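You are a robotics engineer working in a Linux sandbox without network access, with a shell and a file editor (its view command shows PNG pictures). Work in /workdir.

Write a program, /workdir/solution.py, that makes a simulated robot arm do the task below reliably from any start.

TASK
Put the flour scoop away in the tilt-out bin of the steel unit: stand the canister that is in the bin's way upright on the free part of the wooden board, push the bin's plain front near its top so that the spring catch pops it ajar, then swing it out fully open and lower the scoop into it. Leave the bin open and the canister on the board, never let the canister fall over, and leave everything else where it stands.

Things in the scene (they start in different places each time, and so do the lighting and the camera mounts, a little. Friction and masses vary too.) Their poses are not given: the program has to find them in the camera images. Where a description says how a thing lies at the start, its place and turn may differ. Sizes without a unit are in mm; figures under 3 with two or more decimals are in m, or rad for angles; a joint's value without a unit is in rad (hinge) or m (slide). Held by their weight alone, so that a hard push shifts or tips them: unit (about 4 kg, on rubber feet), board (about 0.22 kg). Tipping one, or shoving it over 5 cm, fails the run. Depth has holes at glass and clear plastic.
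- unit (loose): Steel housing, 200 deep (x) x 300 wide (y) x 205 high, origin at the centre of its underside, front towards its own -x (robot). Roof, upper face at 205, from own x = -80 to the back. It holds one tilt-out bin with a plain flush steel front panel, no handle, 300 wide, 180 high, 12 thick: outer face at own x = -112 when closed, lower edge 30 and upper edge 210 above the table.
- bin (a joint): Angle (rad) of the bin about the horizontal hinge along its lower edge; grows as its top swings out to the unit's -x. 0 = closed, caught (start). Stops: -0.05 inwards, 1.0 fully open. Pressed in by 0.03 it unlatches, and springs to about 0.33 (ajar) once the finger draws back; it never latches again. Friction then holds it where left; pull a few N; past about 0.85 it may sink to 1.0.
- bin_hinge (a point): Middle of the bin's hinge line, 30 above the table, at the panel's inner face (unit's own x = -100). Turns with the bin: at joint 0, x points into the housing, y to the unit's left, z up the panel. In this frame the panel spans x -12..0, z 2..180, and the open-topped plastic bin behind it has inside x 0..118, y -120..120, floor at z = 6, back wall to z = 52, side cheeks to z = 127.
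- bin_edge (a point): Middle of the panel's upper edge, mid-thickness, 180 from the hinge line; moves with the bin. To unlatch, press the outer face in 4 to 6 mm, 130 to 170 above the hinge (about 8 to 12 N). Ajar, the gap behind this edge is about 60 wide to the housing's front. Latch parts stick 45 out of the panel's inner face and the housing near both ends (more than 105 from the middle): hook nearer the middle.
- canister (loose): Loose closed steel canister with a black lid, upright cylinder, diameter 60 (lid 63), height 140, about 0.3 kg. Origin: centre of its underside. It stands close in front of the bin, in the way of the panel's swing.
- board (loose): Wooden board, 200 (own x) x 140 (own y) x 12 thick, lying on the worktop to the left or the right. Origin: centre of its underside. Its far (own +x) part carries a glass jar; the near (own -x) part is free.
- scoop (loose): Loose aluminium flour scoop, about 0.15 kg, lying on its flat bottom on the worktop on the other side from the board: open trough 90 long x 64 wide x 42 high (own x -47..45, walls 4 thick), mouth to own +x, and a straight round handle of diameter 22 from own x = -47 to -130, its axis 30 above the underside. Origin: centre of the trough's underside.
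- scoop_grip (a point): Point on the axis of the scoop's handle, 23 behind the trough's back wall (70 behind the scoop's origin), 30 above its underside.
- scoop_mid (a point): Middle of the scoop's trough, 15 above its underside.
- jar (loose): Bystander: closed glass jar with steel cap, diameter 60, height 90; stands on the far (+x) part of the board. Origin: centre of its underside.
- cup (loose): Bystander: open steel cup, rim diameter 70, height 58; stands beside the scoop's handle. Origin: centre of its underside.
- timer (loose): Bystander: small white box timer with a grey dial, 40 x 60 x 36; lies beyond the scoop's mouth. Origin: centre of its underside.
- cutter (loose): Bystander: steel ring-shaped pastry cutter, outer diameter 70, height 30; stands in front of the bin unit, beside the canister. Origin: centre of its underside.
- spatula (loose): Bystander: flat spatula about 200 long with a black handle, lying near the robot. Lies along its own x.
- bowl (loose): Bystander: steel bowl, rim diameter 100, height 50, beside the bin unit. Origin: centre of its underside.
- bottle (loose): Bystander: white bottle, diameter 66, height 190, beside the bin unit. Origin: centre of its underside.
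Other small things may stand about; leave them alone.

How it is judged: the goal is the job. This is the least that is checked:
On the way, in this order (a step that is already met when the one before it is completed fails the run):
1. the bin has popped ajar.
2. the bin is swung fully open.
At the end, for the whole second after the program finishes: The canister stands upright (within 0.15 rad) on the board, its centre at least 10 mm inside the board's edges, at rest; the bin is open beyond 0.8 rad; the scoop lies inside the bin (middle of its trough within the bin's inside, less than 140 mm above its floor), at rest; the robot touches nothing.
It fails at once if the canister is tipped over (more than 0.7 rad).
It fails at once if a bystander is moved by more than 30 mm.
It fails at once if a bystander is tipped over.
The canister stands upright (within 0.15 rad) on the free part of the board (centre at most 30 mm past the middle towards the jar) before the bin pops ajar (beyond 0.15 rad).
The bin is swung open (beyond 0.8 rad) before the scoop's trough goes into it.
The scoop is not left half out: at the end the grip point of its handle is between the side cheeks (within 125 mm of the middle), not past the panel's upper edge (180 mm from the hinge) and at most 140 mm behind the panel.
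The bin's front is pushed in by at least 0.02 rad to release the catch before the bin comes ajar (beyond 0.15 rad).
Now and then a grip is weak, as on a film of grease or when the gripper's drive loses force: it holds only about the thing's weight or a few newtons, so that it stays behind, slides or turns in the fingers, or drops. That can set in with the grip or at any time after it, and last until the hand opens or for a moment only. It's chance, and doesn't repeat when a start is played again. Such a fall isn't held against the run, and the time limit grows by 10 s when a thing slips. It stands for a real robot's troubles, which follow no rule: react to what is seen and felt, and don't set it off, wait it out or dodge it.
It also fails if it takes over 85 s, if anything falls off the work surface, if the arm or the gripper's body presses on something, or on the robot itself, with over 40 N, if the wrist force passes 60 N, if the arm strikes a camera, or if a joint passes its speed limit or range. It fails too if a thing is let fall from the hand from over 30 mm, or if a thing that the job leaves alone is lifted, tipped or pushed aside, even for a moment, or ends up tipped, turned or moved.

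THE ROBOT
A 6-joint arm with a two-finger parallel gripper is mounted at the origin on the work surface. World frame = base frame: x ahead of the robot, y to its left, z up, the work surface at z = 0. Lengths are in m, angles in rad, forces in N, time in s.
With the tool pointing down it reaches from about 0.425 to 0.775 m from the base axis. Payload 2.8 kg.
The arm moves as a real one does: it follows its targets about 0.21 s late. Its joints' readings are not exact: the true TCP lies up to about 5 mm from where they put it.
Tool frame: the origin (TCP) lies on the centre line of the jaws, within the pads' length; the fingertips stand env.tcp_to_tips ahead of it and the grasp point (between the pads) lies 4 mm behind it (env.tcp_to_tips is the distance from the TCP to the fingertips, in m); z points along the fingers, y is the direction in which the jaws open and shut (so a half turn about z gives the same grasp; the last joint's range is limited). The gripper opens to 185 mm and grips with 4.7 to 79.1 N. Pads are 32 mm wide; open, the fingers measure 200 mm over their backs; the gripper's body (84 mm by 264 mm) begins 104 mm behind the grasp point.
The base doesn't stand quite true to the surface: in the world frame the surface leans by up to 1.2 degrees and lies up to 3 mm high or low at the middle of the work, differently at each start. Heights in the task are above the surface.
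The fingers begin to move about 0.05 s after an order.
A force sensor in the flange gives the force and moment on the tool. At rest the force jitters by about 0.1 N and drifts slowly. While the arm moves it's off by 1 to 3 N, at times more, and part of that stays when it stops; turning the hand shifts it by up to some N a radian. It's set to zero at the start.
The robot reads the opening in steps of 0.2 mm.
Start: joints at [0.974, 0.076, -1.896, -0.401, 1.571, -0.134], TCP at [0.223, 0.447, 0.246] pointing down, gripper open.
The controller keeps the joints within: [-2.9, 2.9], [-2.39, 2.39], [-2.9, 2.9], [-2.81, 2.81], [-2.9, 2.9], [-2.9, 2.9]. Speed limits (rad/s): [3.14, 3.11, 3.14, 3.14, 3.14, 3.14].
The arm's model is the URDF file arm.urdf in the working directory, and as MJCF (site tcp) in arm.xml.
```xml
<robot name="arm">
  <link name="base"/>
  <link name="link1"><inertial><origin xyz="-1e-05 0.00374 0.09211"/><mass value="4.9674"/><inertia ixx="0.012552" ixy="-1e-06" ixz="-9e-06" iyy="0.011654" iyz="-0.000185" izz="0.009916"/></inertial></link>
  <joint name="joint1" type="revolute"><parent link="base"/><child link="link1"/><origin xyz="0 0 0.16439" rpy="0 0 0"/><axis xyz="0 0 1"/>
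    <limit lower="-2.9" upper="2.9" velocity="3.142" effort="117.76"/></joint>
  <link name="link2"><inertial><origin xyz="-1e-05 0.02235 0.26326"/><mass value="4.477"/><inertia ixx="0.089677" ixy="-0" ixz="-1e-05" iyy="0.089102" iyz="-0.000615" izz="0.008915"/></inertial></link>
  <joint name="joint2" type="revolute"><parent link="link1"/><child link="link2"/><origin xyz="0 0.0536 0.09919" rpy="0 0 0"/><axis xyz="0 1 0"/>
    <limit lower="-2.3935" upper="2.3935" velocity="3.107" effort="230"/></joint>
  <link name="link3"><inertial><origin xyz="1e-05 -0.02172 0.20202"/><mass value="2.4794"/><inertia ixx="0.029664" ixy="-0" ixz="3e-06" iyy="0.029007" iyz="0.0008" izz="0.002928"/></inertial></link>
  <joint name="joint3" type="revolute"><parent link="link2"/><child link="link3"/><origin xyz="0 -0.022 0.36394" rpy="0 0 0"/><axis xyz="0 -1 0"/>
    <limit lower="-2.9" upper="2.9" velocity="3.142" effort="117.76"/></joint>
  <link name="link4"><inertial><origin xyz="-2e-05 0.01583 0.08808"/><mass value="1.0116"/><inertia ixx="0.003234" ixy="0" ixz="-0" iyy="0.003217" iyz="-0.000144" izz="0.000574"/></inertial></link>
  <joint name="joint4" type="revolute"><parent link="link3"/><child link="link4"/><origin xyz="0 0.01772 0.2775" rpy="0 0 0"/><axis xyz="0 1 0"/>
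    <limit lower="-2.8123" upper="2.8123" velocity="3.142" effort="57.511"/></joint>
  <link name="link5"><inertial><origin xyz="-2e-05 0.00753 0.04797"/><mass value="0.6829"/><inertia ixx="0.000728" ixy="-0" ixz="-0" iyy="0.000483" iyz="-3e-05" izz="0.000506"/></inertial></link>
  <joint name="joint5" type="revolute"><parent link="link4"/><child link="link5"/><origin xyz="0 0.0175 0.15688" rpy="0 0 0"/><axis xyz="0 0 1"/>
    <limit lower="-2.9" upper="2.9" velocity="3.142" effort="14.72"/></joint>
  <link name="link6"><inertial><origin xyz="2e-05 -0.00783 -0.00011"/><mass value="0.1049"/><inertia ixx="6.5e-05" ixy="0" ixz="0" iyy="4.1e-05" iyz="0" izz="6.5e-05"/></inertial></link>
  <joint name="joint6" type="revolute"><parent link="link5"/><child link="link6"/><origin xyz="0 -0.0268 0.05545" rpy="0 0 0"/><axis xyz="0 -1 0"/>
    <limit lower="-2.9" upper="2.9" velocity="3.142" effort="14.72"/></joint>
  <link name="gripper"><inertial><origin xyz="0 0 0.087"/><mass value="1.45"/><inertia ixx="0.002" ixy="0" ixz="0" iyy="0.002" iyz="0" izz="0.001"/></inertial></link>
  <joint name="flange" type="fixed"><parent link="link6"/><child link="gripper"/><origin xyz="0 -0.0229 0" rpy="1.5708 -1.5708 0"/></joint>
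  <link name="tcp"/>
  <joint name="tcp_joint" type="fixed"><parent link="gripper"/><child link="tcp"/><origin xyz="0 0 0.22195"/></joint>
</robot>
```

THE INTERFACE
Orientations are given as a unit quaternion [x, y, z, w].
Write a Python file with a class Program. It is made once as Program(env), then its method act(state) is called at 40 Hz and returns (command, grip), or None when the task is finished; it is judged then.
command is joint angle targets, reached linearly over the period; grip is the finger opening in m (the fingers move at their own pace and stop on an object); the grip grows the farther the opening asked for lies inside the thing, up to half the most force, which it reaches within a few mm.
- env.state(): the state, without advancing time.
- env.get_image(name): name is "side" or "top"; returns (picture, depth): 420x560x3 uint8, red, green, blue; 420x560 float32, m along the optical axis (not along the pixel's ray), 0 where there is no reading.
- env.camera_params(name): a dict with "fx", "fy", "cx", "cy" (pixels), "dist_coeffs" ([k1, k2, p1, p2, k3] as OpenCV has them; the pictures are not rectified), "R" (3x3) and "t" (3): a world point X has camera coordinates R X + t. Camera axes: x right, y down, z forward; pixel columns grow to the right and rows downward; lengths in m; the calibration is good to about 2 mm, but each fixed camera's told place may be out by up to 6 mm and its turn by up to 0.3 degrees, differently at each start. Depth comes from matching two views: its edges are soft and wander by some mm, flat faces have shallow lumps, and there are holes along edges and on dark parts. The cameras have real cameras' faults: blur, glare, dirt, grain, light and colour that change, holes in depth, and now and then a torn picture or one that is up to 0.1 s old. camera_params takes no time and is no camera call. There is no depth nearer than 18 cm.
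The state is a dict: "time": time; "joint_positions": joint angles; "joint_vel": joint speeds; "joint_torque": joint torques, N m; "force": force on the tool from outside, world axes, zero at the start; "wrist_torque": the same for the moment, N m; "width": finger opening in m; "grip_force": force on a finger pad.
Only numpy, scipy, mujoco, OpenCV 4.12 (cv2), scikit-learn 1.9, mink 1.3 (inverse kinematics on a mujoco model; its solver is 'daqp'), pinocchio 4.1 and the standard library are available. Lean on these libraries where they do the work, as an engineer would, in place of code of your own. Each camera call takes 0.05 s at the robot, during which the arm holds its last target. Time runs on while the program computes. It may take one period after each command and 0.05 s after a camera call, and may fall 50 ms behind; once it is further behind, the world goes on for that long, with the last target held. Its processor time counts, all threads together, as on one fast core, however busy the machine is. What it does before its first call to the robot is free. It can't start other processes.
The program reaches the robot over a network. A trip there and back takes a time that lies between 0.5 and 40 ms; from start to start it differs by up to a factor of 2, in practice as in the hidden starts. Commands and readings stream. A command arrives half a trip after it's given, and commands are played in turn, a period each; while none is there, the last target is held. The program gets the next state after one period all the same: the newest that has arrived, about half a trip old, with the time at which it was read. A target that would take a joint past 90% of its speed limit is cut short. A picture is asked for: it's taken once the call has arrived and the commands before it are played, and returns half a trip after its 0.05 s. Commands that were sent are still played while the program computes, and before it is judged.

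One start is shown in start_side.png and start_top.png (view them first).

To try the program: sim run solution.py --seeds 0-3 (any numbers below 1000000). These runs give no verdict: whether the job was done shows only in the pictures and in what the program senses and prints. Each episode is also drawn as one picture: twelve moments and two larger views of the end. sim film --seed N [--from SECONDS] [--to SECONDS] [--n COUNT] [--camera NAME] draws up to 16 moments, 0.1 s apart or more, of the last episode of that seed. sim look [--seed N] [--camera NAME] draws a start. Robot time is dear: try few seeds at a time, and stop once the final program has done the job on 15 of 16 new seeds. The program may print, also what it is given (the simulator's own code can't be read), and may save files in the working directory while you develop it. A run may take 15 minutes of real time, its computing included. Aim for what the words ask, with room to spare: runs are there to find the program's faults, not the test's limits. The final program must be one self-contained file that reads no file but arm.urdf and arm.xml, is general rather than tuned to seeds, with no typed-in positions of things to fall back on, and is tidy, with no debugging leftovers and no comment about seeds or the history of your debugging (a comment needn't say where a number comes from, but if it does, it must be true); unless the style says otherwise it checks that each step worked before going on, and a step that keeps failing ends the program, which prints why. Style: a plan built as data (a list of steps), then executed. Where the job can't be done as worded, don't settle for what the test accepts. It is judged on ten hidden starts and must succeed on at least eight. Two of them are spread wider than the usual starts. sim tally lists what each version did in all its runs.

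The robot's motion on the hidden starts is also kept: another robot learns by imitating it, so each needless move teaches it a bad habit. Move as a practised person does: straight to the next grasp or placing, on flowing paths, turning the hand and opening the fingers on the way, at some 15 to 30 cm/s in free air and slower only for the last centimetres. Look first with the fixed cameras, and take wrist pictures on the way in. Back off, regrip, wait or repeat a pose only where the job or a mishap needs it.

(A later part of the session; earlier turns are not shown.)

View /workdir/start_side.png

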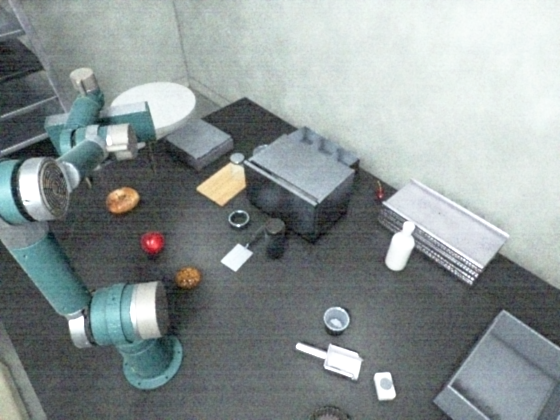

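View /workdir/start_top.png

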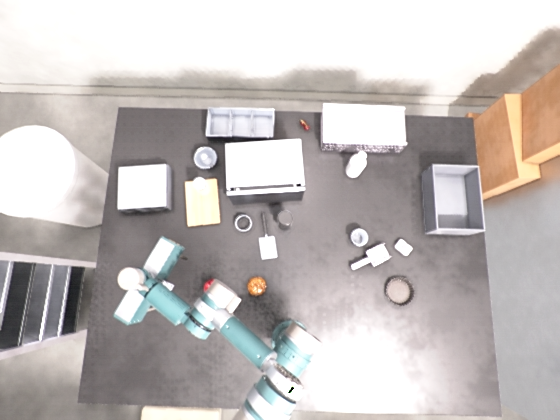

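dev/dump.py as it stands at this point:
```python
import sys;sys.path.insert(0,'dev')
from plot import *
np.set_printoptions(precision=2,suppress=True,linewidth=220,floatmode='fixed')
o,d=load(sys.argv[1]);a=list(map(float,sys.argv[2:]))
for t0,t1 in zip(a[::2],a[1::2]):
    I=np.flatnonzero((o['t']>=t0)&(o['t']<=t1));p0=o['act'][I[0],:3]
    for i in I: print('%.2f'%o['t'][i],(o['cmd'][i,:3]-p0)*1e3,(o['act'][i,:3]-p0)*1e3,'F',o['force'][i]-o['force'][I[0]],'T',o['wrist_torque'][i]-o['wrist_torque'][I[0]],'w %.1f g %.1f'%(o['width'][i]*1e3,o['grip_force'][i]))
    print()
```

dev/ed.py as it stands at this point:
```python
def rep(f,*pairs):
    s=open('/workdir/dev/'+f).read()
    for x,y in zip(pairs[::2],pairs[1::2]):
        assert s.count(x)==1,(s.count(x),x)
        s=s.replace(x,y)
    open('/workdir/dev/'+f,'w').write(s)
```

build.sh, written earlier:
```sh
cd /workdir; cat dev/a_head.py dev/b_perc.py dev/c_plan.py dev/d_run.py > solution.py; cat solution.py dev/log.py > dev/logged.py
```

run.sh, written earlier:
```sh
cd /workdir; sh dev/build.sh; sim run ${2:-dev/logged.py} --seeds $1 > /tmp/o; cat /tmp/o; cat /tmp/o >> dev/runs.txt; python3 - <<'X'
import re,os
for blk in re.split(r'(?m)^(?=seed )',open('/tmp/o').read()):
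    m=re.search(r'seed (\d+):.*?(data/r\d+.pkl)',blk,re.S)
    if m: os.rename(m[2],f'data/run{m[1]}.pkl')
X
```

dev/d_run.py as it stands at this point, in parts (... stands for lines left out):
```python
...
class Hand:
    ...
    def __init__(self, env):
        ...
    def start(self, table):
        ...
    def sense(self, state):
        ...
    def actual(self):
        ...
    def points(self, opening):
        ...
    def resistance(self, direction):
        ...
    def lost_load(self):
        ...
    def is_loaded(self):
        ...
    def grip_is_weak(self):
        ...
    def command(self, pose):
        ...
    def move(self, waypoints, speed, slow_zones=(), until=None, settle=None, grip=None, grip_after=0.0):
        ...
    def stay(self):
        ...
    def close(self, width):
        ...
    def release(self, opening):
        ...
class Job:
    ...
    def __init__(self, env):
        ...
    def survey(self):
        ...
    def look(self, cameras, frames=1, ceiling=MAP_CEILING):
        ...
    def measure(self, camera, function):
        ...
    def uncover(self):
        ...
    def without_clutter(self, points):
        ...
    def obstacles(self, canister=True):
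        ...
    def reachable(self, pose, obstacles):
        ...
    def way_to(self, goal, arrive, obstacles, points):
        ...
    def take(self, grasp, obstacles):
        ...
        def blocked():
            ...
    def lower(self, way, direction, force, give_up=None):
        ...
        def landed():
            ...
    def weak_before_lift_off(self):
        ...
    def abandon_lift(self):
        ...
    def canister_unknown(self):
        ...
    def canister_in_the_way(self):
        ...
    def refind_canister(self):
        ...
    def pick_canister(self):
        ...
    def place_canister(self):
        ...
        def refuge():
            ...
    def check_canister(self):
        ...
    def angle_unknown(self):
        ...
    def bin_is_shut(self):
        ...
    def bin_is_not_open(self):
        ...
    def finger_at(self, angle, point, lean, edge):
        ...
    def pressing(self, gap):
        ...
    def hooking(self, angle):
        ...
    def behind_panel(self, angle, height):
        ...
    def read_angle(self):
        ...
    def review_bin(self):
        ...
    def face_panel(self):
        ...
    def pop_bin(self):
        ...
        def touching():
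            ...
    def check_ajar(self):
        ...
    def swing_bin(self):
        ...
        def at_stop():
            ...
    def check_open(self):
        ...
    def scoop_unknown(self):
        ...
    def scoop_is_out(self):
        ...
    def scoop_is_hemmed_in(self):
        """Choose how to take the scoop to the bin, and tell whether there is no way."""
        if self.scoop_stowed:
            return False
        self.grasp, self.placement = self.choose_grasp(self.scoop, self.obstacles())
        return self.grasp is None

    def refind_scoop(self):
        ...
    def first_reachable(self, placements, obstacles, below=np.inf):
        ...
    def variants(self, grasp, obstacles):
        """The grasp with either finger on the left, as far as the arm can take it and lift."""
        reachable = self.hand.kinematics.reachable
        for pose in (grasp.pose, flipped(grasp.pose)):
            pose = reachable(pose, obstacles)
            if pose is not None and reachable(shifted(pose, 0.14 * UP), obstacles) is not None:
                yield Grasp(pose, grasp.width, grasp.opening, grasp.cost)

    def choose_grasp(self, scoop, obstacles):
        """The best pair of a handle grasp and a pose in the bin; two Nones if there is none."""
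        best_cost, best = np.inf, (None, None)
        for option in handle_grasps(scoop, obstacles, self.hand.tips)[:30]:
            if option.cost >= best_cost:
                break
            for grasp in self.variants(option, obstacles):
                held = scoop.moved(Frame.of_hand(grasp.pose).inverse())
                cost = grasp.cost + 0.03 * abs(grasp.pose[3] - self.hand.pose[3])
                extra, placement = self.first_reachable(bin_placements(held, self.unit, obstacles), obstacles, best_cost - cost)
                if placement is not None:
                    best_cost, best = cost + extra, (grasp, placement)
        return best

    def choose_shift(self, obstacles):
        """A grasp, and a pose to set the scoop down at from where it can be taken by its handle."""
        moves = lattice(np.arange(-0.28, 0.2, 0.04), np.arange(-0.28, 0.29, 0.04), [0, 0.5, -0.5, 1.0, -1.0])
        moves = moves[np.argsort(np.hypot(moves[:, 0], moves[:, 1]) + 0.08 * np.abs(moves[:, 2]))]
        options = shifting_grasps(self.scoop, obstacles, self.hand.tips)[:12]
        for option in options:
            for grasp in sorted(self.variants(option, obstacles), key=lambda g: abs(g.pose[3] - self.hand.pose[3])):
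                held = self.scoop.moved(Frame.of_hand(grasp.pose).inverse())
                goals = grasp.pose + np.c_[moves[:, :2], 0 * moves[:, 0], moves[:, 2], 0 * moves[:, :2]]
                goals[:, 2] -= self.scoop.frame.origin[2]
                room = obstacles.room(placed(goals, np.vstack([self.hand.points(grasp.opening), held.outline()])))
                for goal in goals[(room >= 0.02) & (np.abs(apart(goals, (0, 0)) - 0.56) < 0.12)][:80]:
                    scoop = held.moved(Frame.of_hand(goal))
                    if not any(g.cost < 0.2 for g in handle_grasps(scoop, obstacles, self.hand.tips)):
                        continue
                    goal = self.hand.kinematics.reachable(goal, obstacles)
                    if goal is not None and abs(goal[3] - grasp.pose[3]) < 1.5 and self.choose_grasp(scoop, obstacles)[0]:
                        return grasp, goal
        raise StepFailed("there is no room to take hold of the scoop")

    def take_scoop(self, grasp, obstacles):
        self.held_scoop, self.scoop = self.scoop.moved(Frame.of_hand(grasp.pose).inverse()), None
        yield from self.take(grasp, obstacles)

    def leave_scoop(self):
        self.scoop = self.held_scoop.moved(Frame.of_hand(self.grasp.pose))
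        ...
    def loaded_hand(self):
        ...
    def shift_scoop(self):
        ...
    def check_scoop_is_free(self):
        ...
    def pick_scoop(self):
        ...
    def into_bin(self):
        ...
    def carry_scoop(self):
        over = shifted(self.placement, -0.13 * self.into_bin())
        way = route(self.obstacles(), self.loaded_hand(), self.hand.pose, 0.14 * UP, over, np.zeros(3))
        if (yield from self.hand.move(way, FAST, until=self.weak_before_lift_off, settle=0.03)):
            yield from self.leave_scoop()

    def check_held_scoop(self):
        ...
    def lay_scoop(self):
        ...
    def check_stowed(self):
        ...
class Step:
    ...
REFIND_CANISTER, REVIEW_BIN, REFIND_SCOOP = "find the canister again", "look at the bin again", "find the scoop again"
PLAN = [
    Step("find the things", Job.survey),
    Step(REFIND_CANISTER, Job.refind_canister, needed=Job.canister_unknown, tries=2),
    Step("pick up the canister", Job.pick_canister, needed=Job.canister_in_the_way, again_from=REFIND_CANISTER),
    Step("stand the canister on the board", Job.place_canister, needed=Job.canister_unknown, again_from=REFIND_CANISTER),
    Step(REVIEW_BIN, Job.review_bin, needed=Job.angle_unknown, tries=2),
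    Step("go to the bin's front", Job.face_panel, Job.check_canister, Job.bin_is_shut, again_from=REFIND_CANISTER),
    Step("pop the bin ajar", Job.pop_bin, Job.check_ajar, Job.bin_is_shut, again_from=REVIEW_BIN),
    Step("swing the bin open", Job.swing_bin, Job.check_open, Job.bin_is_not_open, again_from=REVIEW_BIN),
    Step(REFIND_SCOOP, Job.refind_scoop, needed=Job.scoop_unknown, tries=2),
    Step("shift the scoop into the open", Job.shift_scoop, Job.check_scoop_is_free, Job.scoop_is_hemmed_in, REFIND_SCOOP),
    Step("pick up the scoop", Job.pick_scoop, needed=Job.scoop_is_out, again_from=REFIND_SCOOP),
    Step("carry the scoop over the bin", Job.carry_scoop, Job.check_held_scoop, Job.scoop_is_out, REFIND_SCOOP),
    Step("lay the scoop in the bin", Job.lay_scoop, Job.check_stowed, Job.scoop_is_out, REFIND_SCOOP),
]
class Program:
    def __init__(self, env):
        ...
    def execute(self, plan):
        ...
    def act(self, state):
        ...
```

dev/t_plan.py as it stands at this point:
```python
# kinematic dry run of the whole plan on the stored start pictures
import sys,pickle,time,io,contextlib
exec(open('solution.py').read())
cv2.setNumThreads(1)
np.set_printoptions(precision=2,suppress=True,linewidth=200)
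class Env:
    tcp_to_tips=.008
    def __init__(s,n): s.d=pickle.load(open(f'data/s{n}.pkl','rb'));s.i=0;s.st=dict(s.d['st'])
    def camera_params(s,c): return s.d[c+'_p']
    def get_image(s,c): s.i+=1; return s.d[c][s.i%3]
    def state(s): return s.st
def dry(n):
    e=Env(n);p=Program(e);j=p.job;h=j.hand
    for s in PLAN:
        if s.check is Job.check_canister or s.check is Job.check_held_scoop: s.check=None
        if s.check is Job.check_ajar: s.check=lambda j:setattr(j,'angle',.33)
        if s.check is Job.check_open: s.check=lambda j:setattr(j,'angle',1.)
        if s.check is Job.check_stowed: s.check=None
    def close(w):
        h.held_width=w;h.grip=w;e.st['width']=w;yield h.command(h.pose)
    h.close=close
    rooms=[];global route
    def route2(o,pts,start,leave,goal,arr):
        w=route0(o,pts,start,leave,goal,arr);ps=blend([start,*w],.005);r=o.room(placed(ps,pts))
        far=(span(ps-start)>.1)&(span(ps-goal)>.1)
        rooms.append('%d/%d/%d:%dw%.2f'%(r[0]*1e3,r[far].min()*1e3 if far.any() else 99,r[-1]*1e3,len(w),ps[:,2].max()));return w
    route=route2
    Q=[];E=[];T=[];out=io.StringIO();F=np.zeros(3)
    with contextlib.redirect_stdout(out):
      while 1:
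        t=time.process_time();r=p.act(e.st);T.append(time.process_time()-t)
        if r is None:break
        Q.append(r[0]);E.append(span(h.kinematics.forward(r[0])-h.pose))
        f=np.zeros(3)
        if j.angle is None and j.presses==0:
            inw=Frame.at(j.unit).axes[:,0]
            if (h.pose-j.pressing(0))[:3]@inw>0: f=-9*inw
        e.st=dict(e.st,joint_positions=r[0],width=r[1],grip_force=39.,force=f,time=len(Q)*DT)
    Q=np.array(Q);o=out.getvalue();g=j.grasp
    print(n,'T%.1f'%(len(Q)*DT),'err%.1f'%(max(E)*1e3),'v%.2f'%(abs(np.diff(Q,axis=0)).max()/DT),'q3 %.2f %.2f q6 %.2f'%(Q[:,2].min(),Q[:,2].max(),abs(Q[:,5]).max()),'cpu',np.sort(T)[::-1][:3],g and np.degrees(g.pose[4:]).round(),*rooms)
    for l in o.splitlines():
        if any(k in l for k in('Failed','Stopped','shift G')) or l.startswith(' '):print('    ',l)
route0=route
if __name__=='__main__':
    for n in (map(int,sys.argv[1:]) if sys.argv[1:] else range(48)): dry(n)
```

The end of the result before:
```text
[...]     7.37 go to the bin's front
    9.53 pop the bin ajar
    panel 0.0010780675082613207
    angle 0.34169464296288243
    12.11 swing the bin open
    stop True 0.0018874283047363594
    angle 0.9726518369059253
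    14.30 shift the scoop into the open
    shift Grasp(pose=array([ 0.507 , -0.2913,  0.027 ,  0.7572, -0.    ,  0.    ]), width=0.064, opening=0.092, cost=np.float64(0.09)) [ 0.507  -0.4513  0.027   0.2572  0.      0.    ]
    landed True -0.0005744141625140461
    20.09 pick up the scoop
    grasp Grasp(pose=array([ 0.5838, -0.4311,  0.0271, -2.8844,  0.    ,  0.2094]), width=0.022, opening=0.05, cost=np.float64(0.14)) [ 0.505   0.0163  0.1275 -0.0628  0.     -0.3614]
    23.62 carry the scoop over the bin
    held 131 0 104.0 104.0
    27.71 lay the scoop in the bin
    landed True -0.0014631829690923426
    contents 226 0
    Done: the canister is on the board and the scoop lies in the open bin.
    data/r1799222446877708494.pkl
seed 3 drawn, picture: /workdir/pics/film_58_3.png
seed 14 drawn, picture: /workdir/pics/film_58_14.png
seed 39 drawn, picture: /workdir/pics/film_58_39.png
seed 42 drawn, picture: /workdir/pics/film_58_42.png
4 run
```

```bash
cd /workdir; python3 dev/dump.py 3 3.65 4.3 | cut -c1-150; python3 dev/plot.py 14 13.5 33
```

View /workdir/pics/plot.png

View /workdir/pics/film_58_14.png

```text
3.67 [-0.55  0.15 -1.25] [0.00 0.00 0.00] F [0.00 0.00 0.00] T [0.00 0.00 0.00] w 73.5 g 0.5
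3.69 [-0.55  0.15 -1.25] [ 0.00 -0.06 -0.11] F [-0.27 -3.18 -2.34] T [-0.48  0.05 -0.02] w 69.0 g 0.1
3.72 [-0.55  0.15 -1.25] [-0.01 -0.05 -0.22] F [-0.38 -2.86 -1.25] T [-0.26  0.03 -0.02] w 64.3 g 0.6
3.74 [-0.55  0.15 -1.25] [ 0.01 -0.10 -0.29] F [-0.82 -0.62  0.03] T [-0.66  0.26 -0.03] w 59.6 g 3.9
3.77 [-0.55  0.15 -1.25] [ 0.08 -0.12 -0.30] F [ 0.39 -3.01  0.14] T [-0.71  0.06 -0.01] w 59.1 g 39.5
3.79 [-0.55  0.15 -0.67] [ 0.14 -0.12 -0.30] F [-0.78 -3.07  1.70] T [-0.45  0.28 -0.01] w 59.1 g 39.5
3.82 [-0.55  0.15  0.10] [ 0.17 -0.13 -0.31] F [-1.53 -3.10  3.03] T [-0.49  0.43 -0.01] w 59.1 g 39.5
3.84 [-0.55  0.15  1.37] [ 0.21 -0.12 -0.31] F [-2.39 -3.07  3.96] T [-0.51  0.55 -0.02] w 59.1 g 39.5
3.87 [-0.55  0.15  3.09] [ 0.24 -0.12 -0.31] F [-2.54 -3.03  4.69] T [-0.52  0.56 -0.01] w 59.1 g 39.5
3.89 [-0.55  0.15  5.25] [ 0.24 -0.12 -0.31] F [-1.74 -2.88  4.25] T [-0.51  0.46 -0.01] w 59.1 g 39.5
3.92 [-0.55  0.15  7.85] [ 0.19 -0.14 -0.37] F [ 0.19 -2.91 -0.88] T [-0.61 -0.01 -0.01] w 59.1 g 29.6
3.94 [-0.55  0.15 -1.25] [ 0.16 -0.14 -0.39] F [-0.21 -2.73 -2.91] T [-0.55  0.03 -0.01] w 59.3 g 13.5
3.97 [-0.55  0.15 -1.25] [ 0.14 -0.12 -0.40] F [ 0.43 -2.34 -1.23] T [-0.47 -0.05  0.00] w 59.3 g 9.8
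3.99 [-0.55  0.15 -1.25] [-0.28 -0.14 -0.58] F [ 1.90 -2.82 -0.93] T [-0.41 -0.18 -0.02] w 59.3 g 8.8
4.02 [-0.55  0.15 -1.25] [-1.24 -0.18 -0.89] F [ 1.57 -3.07 -2.50] T [-0.45 -0.03 -0.01] w 59.6 g 2.2
4.04 [-0.55  0.15 -1.25] [-1.98 -0.22 -0.93] F [-0.74 -3.58 -3.09] T [-0.54  0.19 -0.02] w 61.5 g 0.0
4.07 [-0.55  0.15 -1.25] [-1.98 -0.21 -0.61] F [-0.28 -3.41 -1.60] T [-0.52  0.11 -0.01] w 64.5 g 0.0
4.09 [-0.55  0.15 -1.25] [-1.92 -0.21 -0.50] F [ 0.14 -3.03 -0.28] T [-0.53  0.02 -0.01] w 68.3 g 0.0
4.12 [-0.55  0.15 -1.25] [-1.99 -0.22 -0.56] F [-0.79 -3.36 -2.33] T [-0.53  0.12 -0.02] w 72.3 g 0.0
4.14 [-0.55  0.15 -1.25] [-1.93 -0.22 -0.51] F [ 0.26 -3.42 -1.00] T [-0.54  0.03 -0.01] w 76.7 g 0.0
4.17 [-0.55  0.15 -1.25] [-1.97 -0.22 -0.55] F [-0.43 -3.22 -1.67] T [-0.53  0.10 -0.01] w 81.2 g 0.0
4.19 [-0.55  0.15 -1.25] [-1.84 -0.22 -0.51] F [-0.41 -3.04 -2.12] T [-0.53  0.11 -0.02] w 85.8 g 0.0
4.22 [-0.55  0.15 -1.25] [-1.56 -0.20 -0.40] F [ 0.29 -3.21 -1.45] T [-0.53  0.06 -0.01] w 90.3 g 0.0
4.24 [-0.55  0.15 -1.25] [-1.28 -0.19 -0.33] F [ 0.04 -3.09 -1.64] T [-0.52  0.06 -0.00] w 94.4 g 0.0
4.27 [-0.55  0.15 -1.25] [-1.04 -0.18 -0.31] F [ 0.39 -2.92 -1.70] T [-0.52  0.06 -0.02] w 96.7 g 0.0
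4.29 [-0.55  0.15 -1.25] [-0.87 -0.17 -0.35] F [ 0.17 -3.24 -1.64] T [-0.53  0.07 -0.01] w 98.0 g 0.0
```

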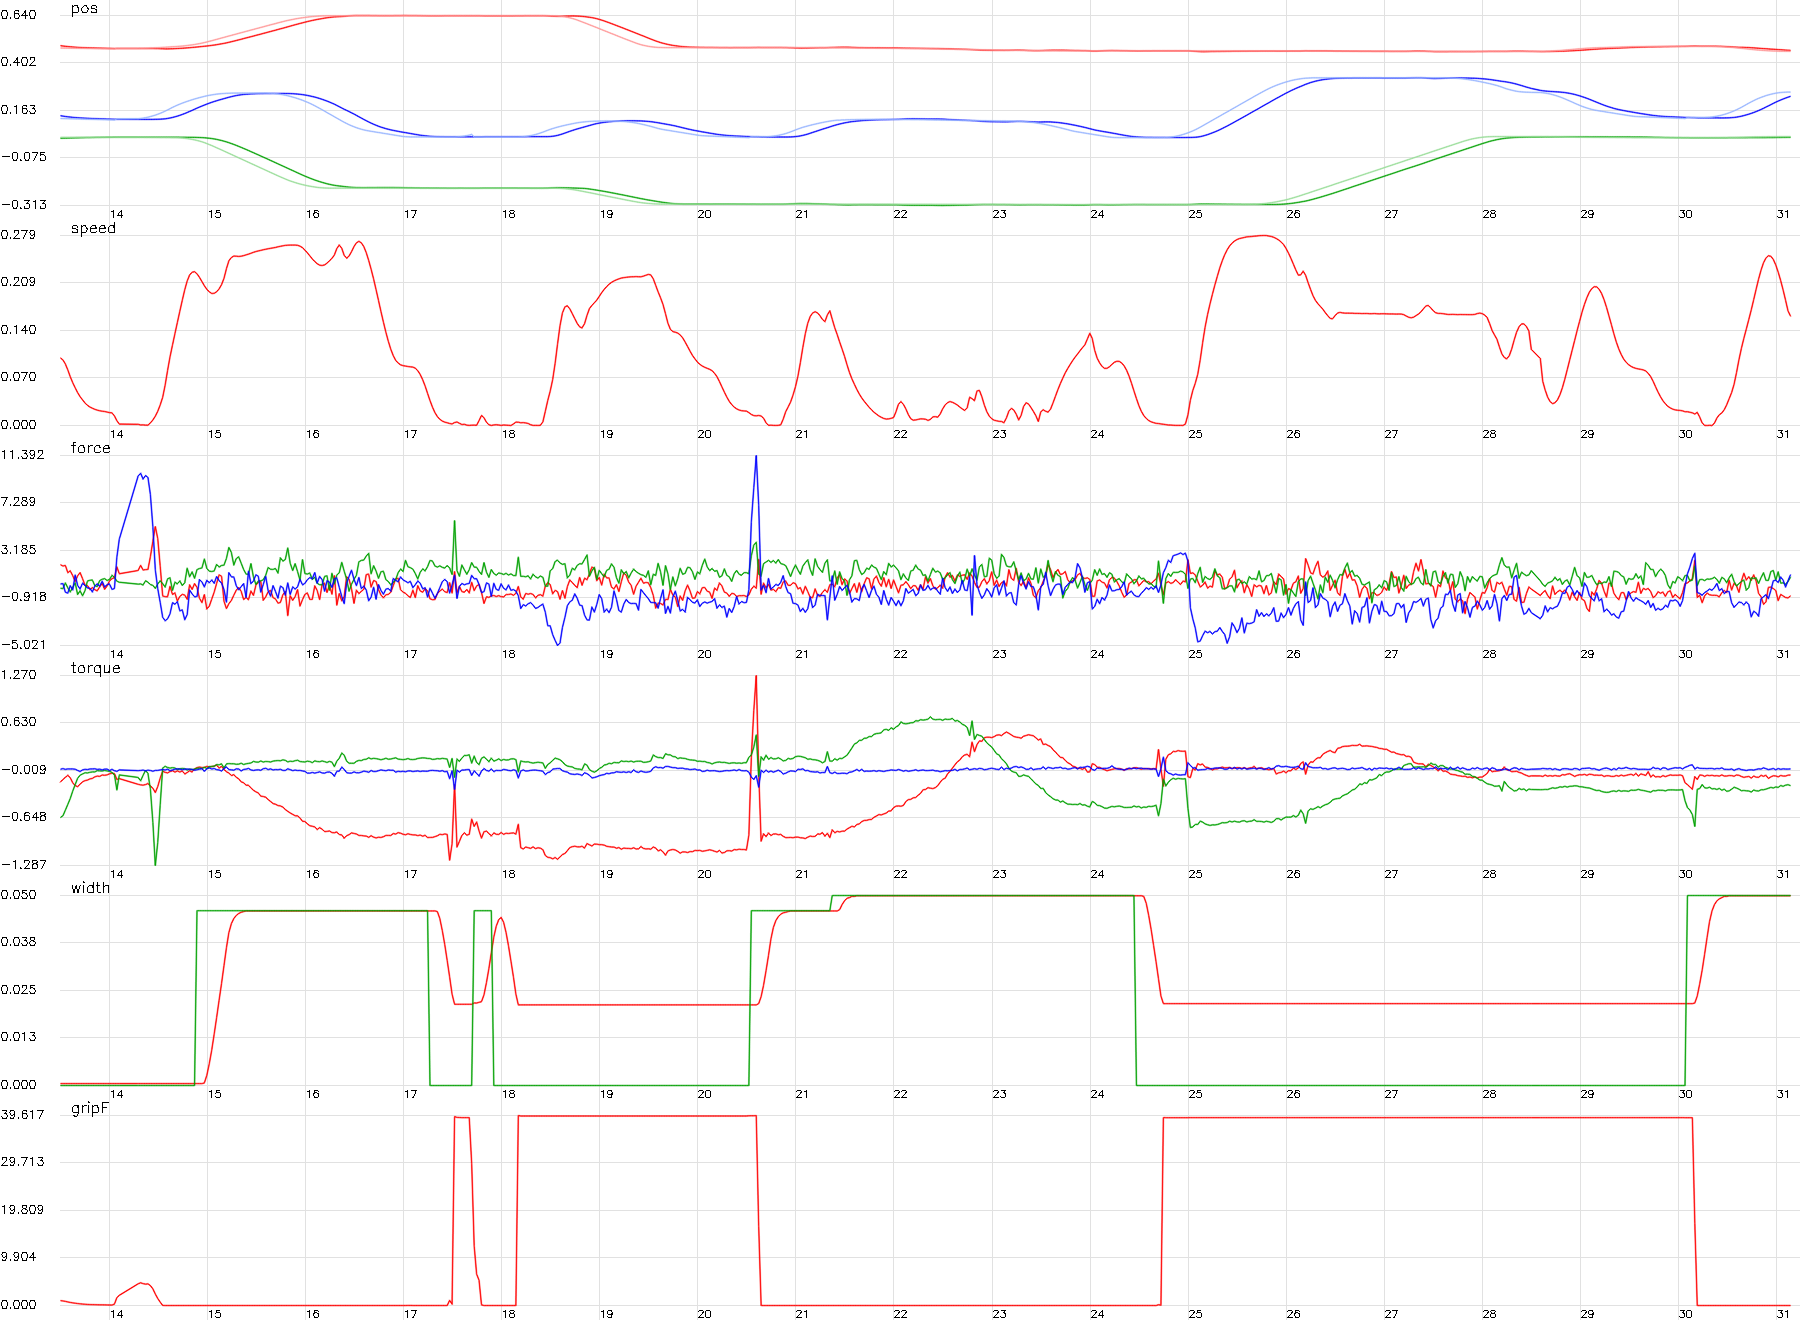

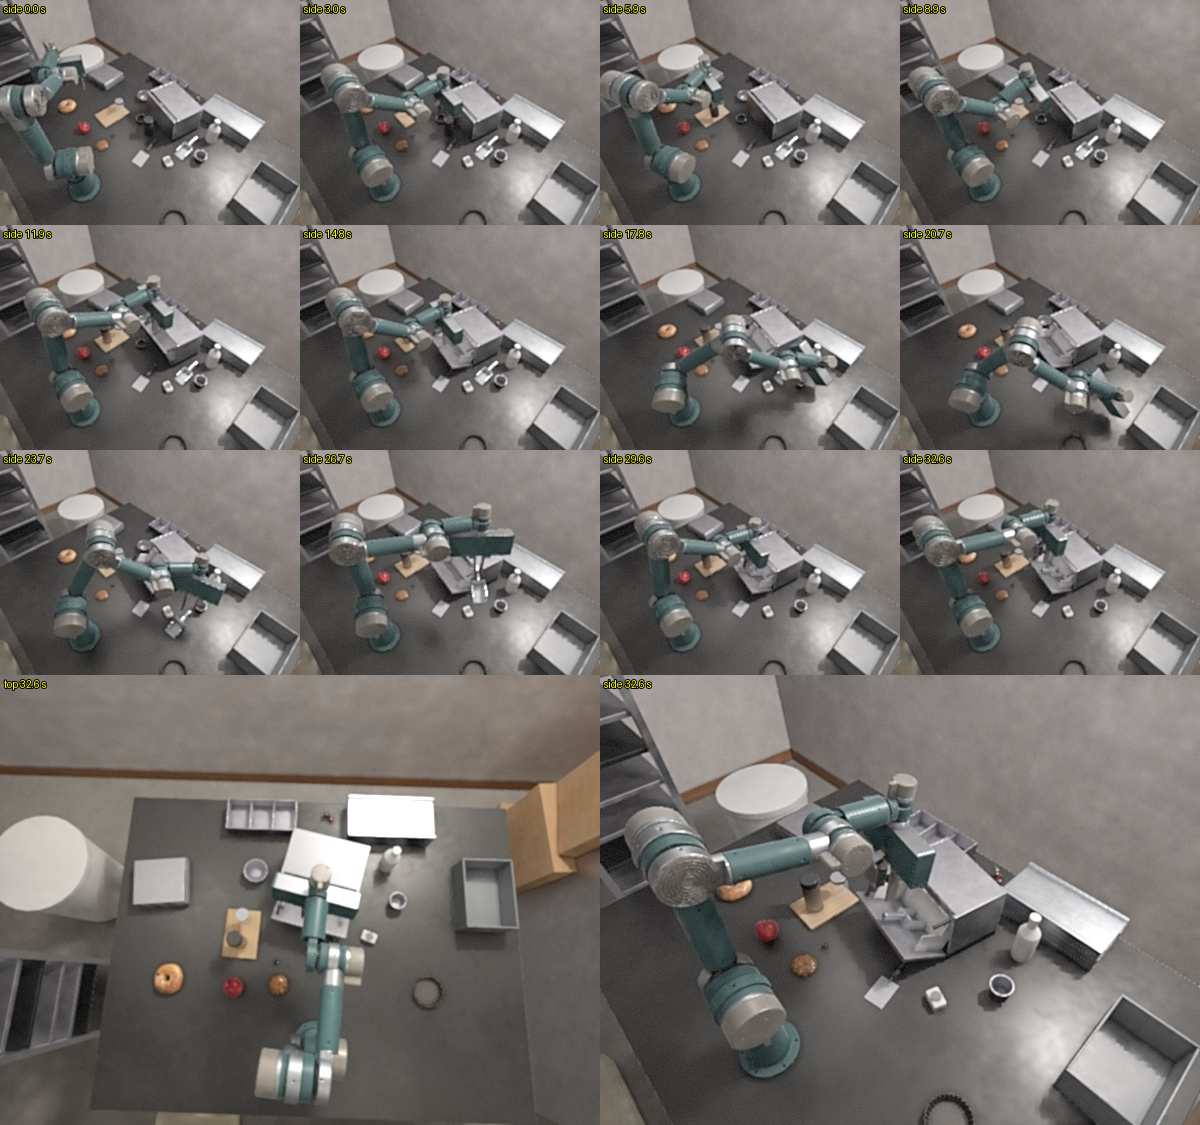

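```bash
cd /workdir; python3 - <<'E'
import sys;sys.path.insert(0,'dev')
from ed import rep
s=open('dev/d_run.py').read()
i=s.index('    def choose_shift');j=s.index('    def take_scoop')
s=s[:i]+'''    def parking_for(self, grasp, obstacles):
        """The nearest pose to set the scoop down at from where it is easily taken to the bin, and that next grasp."""
        moves = lattice(np.arange(-0.28, 0.2, 0.04), np.arange(-0.28, 0.29, 0.04), [-self.scoop.frame.origin[2]],
                        [0, 0.5, -0.5, 1.0, -1.0], [0], [0])
        goals = grasp.pose + moves[np.argsort(apart(moves, (0, 0)) + 0.08 * np.abs(moves[:, 3]))]
        goals = goals[np.abs(apart(goals, (0, 0)) - 0.56) < 0.12]
        held = self.scoop.moved(Frame.of_hand(grasp.pose).inverse())
        room = obstacles.room(placed(goals, np.vstack([self.hand.points(grasp.opening), held.outline()])))
        for goal in goals[room >= 0.02][:80]:
            scoop = held.moved(Frame.of_hand(goal))
            if any(option.cost < 0.2 for option in handle_grasps(scoop, obstacles, self.hand.tips)):
                wound = self.hand.kinematics.reachable(goal, obstacles)
                if wound is not None and np.allclose(wound, goal):
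                    next_grasp, _ = self.choose_grasp(scoop, goal, obstacles)
                    if next_grasp:
                        return goal, next_grasp
        return None, None

    def choose_shift(self, obstacles):
        """The best grasp to shift the scoop with, either way round as turns the hand less, and where to."""
        for option in shifting_grasps(self.scoop, obstacles, self.hand.tips)[:12]:
            choices = []
            for grasp in self.variants(option, obstacles):
                goal, next_grasp = self.parking_for(grasp, obstacles)
                if goal is not None:
                    yaws = [self.hand.pose[3], grasp.pose[3], goal[3], next_grasp.pose[3]]
                    choices.append((np.abs(np.diff(yaws)).sum(), grasp, goal))
            if choices:
                return min(choices, key=lambda choice: choice[0])[1:]
        raise StepFailed("there is no room to take hold of the scoop")

'''+s[j:]
open('dev/d_run.py','w').write(s)
rep('d_run.py','def choose_grasp(self, scoop, obstacles):','def choose_grasp(self, scoop, start, obstacles):',
'0.03 * abs(grasp.pose[3] - self.hand.pose[3])','0.03 * abs(grasp.pose[3] - start[3])',
'self.choose_grasp(self.scoop, self.obstacles())','self.choose_grasp(self.scoop, self.hand.pose, self.obstacles())',
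'over = shifted(self.placement, -0.13 *','over = shifted(self.placement, -0.16 *')
E
cat > dev/inject.py <<'E'

_P2=Program
class Program(_P2):
    """dev only: loosens the fingers to exercise the recoveries"""
    def __init__(s,env):
        t=env.camera_params('top')['t'];s.inj=[]
        for n,l in eval(open('dev/inject.txt').read()).items():
            if np.allclose(_pk.load(open(f'data/s{n}.pkl','rb'))['top_p']['t'],t): s.inj=[list(x)+[None] for x in l]
        super().__init__(env)
    def act(s,st):
        r=super().act(st)
        if r is None: return r
        h=s.job.hand
        for x in s.inj:
            w,delay,dur,op,t0=x
            if t0 is None and h.held_width==w: x[4]=t0=st['time']
            if t0 is not None and delay<=st['time']-t0<delay+dur:
                if h.held_width==w: r=(r[0],op)
                else: x[2]=0
        return r
E
cat > dev/inject.txt <<'E'
{5:[(0.060,1.3,5,0.0598),(0.022,1.3,0.22,0.0224)], 9:[(0.060,0.9,0.35,0.062),(0.022,1.2,0.35,0.03)], 11:[(0.022,3.1,0.35,0.03)]}
E
sh dev/build.sh; OMP_NUM_THREADS=1 OPENBLAS_NUM_THREADS=1 python3 dev/t_plan.py 14 20 34 39 42 46 0 1 2 3; cat dev/logged.py dev/inject.py > dev/x.py; sh dev/run.sh 5,9,11 dev/x.py
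```

```text
14 T26.9 err0.0 v1.30 q3 -2.29 -0.62 q6 2.53 cpu [0.24 0.11 0.03] [ 0. 22.] 28/28/20:2w0.25 20/28/-4:3w0.18 16/28/8:3w0.25 -4/24/12:4w0.25 12/28/20:3w0.11 20/16/24:3w0.28
     shift Grasp(pose=array([ 0.62, -0.23,  0.03, -3.09, -0.63, -0.  ]), width=0.022, opening=0.046, cost=np.float64(1.4420000000000002)) [ 0.46 -0.31  0.03 -3.09 -0.63  0.  ]
20 T29.1 err0.0 v1.85 q3 -2.34 -1.15 q6 2.75 cpu [0.25 0.1  0.03] [ -0. -22.] 28/28/20:2w0.25 20/28/-4:3w0.18 16/28/8:3w0.23 -4/20/24:4w0.21 24/28/20:3w0.11 8/28/28:3w0.11 20/24/28:2w0.28
     shift Grasp(pose=array([ 0.61, -0.41,  0.03,  1.28, -0.  ,  0.  ]), width=0.08700000000000001, opening=0.118, cost=np.float64(0.4395)) [ 0.41 -0.45  0.03  0.78  0.    0.  ]
34 T27.0 err3.6 v2.04 q3 -2.34 -0.73 q6 0.92 cpu [0.23 0.08 0.03] [ 0. 22.] 28/28/20:2w0.25 20/28/-4:3w0.18 16/28/8:3w0.23 -4/28/12:3w0.25 12/24/28:3w0.11 28/28/28:3w0.11 28/20/24:3w0.28
     shift Grasp(pose=array([ 0.6 ,  0.41,  0.03,  0.77, -0.16, -0.21]), width=0.064, opening=0.092, cost=np.float64(0.9890000000000001)) [ 0.4   0.53  0.03  0.77 -0.16 -0.21]
39 T28.8 err0.0 v1.92 q3 -2.33 -1.00 q6 2.46 cpu [0.25 0.11 0.03] [ 0. 22.] 28/28/20:2w0.24 8/28/-4:3w0.18 16/28/8:3w0.23 -4/24/24:4w0.25 24/28/24:3w0.11 28/28/28:3w0.11 24/20/24:3w0.28
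     shift Grasp(pose=array([ 0.65, -0.27,  0.03, -1.6 ,  0.  , -0.26]), width=0.08700000000000001, opening=0.118, cost=np.float64(0.6495)) [ 0.45 -0.39  0.03 -1.6   0.   -0.26]
42 T27.3 err0.0 v1.29 q3 -2.21 -0.98 q6 2.22 cpu [0.23 0.11 0.03] [ 0. 12.] 28/28/20:2w0.24 20/28/-4:3w0.18 16/28/8:3w0.23 -4/28/16:3w0.23 28/24/20:3w0.11 4/99/16:3w0.11 24/20/24:3w0.28
     shift Grasp(pose=array([ 0.51, -0.29,  0.03, -2.38,  0.  , -0.  ]), width=0.064, opening=0.092, cost=np.float64(0.09)) [ 0.51 -0.45  0.03 -2.88  0.    0.  ]
46 T28.3 err0.0 v1.84 q3 -2.60 -0.95 q6 2.58 cpu [0.25 0.08 0.03] [ 0. 12.] 28/28/20:2w0.25 20/20/-4:3w0.18 16/28/8:3w0.23 -4/20/28:4w0.18 16/20/28:4w0.11 28/99/24:3w0.11 28/20/24:3w0.28
     shift Grasp(pose=array([ 0.34, -0.23,  0.03, -3.21,  0.  , -0.  ]), width=0.064, opening=0.092, cost=np.float64(0.15000000000000002)) [ 0.5  -0.39  0.03 -3.21  0.    0.  ]
0 T23.2 err0.0 v1.69 q3 -2.16 -0.73 q6 2.68 cpu [0.24 0.1  0.03] [-10.  22.] 28/28/20:2w0.24 20/24/-4:3w0.18 16/28/8:3w0.23 -4/20/28:3w0.21 28/20/24:3w0.29
1 T22.2 err0.0 v1.14 q3 -2.30 -1.32 q6 1.49 cpu [0.24 0.08 0.05] [-10.   2.] 28/28/20:2w0.24 12/28/-4:3w0.18 16/28/8:3w0.23 -4/24/20:3w0.25 20/28/24:3w0.33
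2 T21.1 err0.0 v1.32 q3 -2.44 -1.62 q6 0.59 cpu [0.23 0.03 0.02] [ 0. 22.] 28/28/20:2w0.24 20/28/-4:3w0.17 20/28/8:3w0.23 -4/20/28:4w0.18 28/24/24:3w0.28
3 T21.2 err0.0 v1.26 q3 -2.47 -1.64 q6 0.52 cpu [0.24 0.09 0.03] [-28.  22.] 28/28/20:2w0.25 12/28/-4:4w0.18 16/24/4:3w0.25 -4/16/12:3w0.23 20/20/24:2w0.30
seed 5: ran (34.38 s, 0.78 s of it while the program computed)
  peaks (forces smoothed over 0.04 s; joint_speed as a share of its limit): {'wrist_N': 11.75, 'joint_speed': 0.45}
  printed:
    0.07 find the things
    0.07 pick up the canister
    4.02 stand the canister on the board
    landed True -0.001781350008855792
    7.04 go to the bin's front
    9.06 pop the bin ajar
    panel 0.0023588477540418995
    angle 0.34037296202688433
    11.75 swing the bin open
    stop True 0.0026691559268676324
    angle 0.9690568260742723
    13.99 pick up the scoop
    grasp Grasp(pose=array([ 0.5204, -0.353 ,  0.0272,  1.4083,  0.    ,  0.384 ]), width=0.022, opening=0.05, cost=np.float64(0.0)) [ 0.5084  0.1323  0.1274 -0.2138  0.     -0.1868]
    18.11 carry the scoop over the bin
    Failed to carry the scoop over the bin: it slipped out of the fingers. Trying again.
    19.78 find the scoop again
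    contents 0 0
    match -inf None
    match 0.9235478 (array([ 0.5399, -0.3568,  0.    ]), 2)
    match -inf None
    22.38 pick up the scoop
    grasp Grasp(pose=array([ 0.4801, -0.4305,  0.0136,  0.8891,  0.    ,  0.0349]), width=0.022, opening=0.05, cost=np.float64(0.4)) [ 0.4896  0.1364  0.128  -0.2138  0.     -0.3963]
    26.51 carry the scoop over the bin
    held 236 0 200.0 200.0
    29.77 lay the scoop in the bin
    landed True 0.008683159469045885
    contents 358 0
    Done: the canister is on the board and the scoop lies in the open bin.
    data/r1799222536760243043.pkl
seed 9: ran (34.83 s, 0.89 s of it while the program computed)
  peaks (forces smoothed over 0.04 s; joint_speed as a share of its limit): {'wrist_N': 43.86, 'joint_speed': 0.46}
  printed:
    0.09 find the things
    0.09 pick up the canister
    4.38 stand the canister on the board
    Failed to stand the canister on the board: it slipped out of the fingers. Trying again.
    5.81 find the canister again
    8.52 pick up the canister
    11.60 stand the canister on the board
    landed True -0.0005581727733459524
    15.03 go to the bin's front
    17.53 pop the bin ajar
    panel 0.003915617625177748
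    angle 0.35599701482287566
    20.27 swing the bin open
    stop True -0.0012624945294802412
    angle 0.9804089857499622
    22.27 pick up the scoop
    grasp Grasp(pose=array([ 0.4027, -0.3343,  0.0272, -0.3694,  0.    ,  0.384 ]), width=0.022, opening=0.05, cost=np.float64(0.0)) [ 0.4599  0.0003  0.1274 -0.1051  0.     -0.1868]
    25.49 carry the scoop over the bin
    Failed to carry the scoop over the bin: it slipped out of the fingers. Trying again.
    27.27 find the scoop again
    contents 0 0
    match -inf None
    match 0.72852695 (array([ 0.3994, -0.1788,  0.    ]), 0)
    match -inf None
    29.68 pick up the scoop
    grasp Grasp(pose=array([ 0.324 , -0.202 ,  0.0287,  0.3103,  0.3491,  0.384 ]), width=0.022, opening=0.05, cost=np.float64(0.45999999999999996)) [ 0.4559  0.0016  0.1262 -0.2561  0.3159 -0.0713]
    33.41 carry the scoop over the bin
    Stopped: could not carry the scoop over the bin: there is no clear way.
    data/r1799222536759388623.pkl
seed 11: ran (25.38 s, 0.51 s of it while the program computed)
  peaks (forces smoothed over 0.04 s; joint_speed as a share of its limit): {'wrist_N': 12.68, 'joint_speed': 0.6}
  printed:
    0.07 find the things
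    0.07 pick up the canister
    4.39 stand the canister on the board
    landed True -0.0006036115497613237
    7.09 go to the bin's front
    9.28 pop the bin ajar
    panel 0.005034297942494568
    angle 0.35547356840790767
    12.03 swing the bin open
    stop True 0.002493022249109698
    angle 0.9849168180975486
    14.22 pick up the scoop
    grasp Grasp(pose=array([0.3798, 0.2873, 0.0272, 0.4178, 0.    , 0.384 ]), width=0.022, opening=0.05, cost=np.float64(0.0)) [ 0.4011 -0.0894  0.1274 -0.0607  0.     -0.1868]
    17.66 carry the scoop over the bin
    held 184 0 137.0 137.0
    20.23 lay the scoop in the bin
    Failed to lay the scoop in the bin: it slipped out of the fingers. Trying again.
    21.32 find the scoop again
    contents 525 0
    Done: the canister is on the board and the scoop lies in the open bin.
    data/r1799222536903893456.pkl
seed 5 drawn, picture: /workdir/pics/film_61_5.png
seed 9 drawn, picture: /workdir/pics/film_61_9.png
seed 11 drawn, picture: /workdir/pics/film_61_11.png
3 run
```

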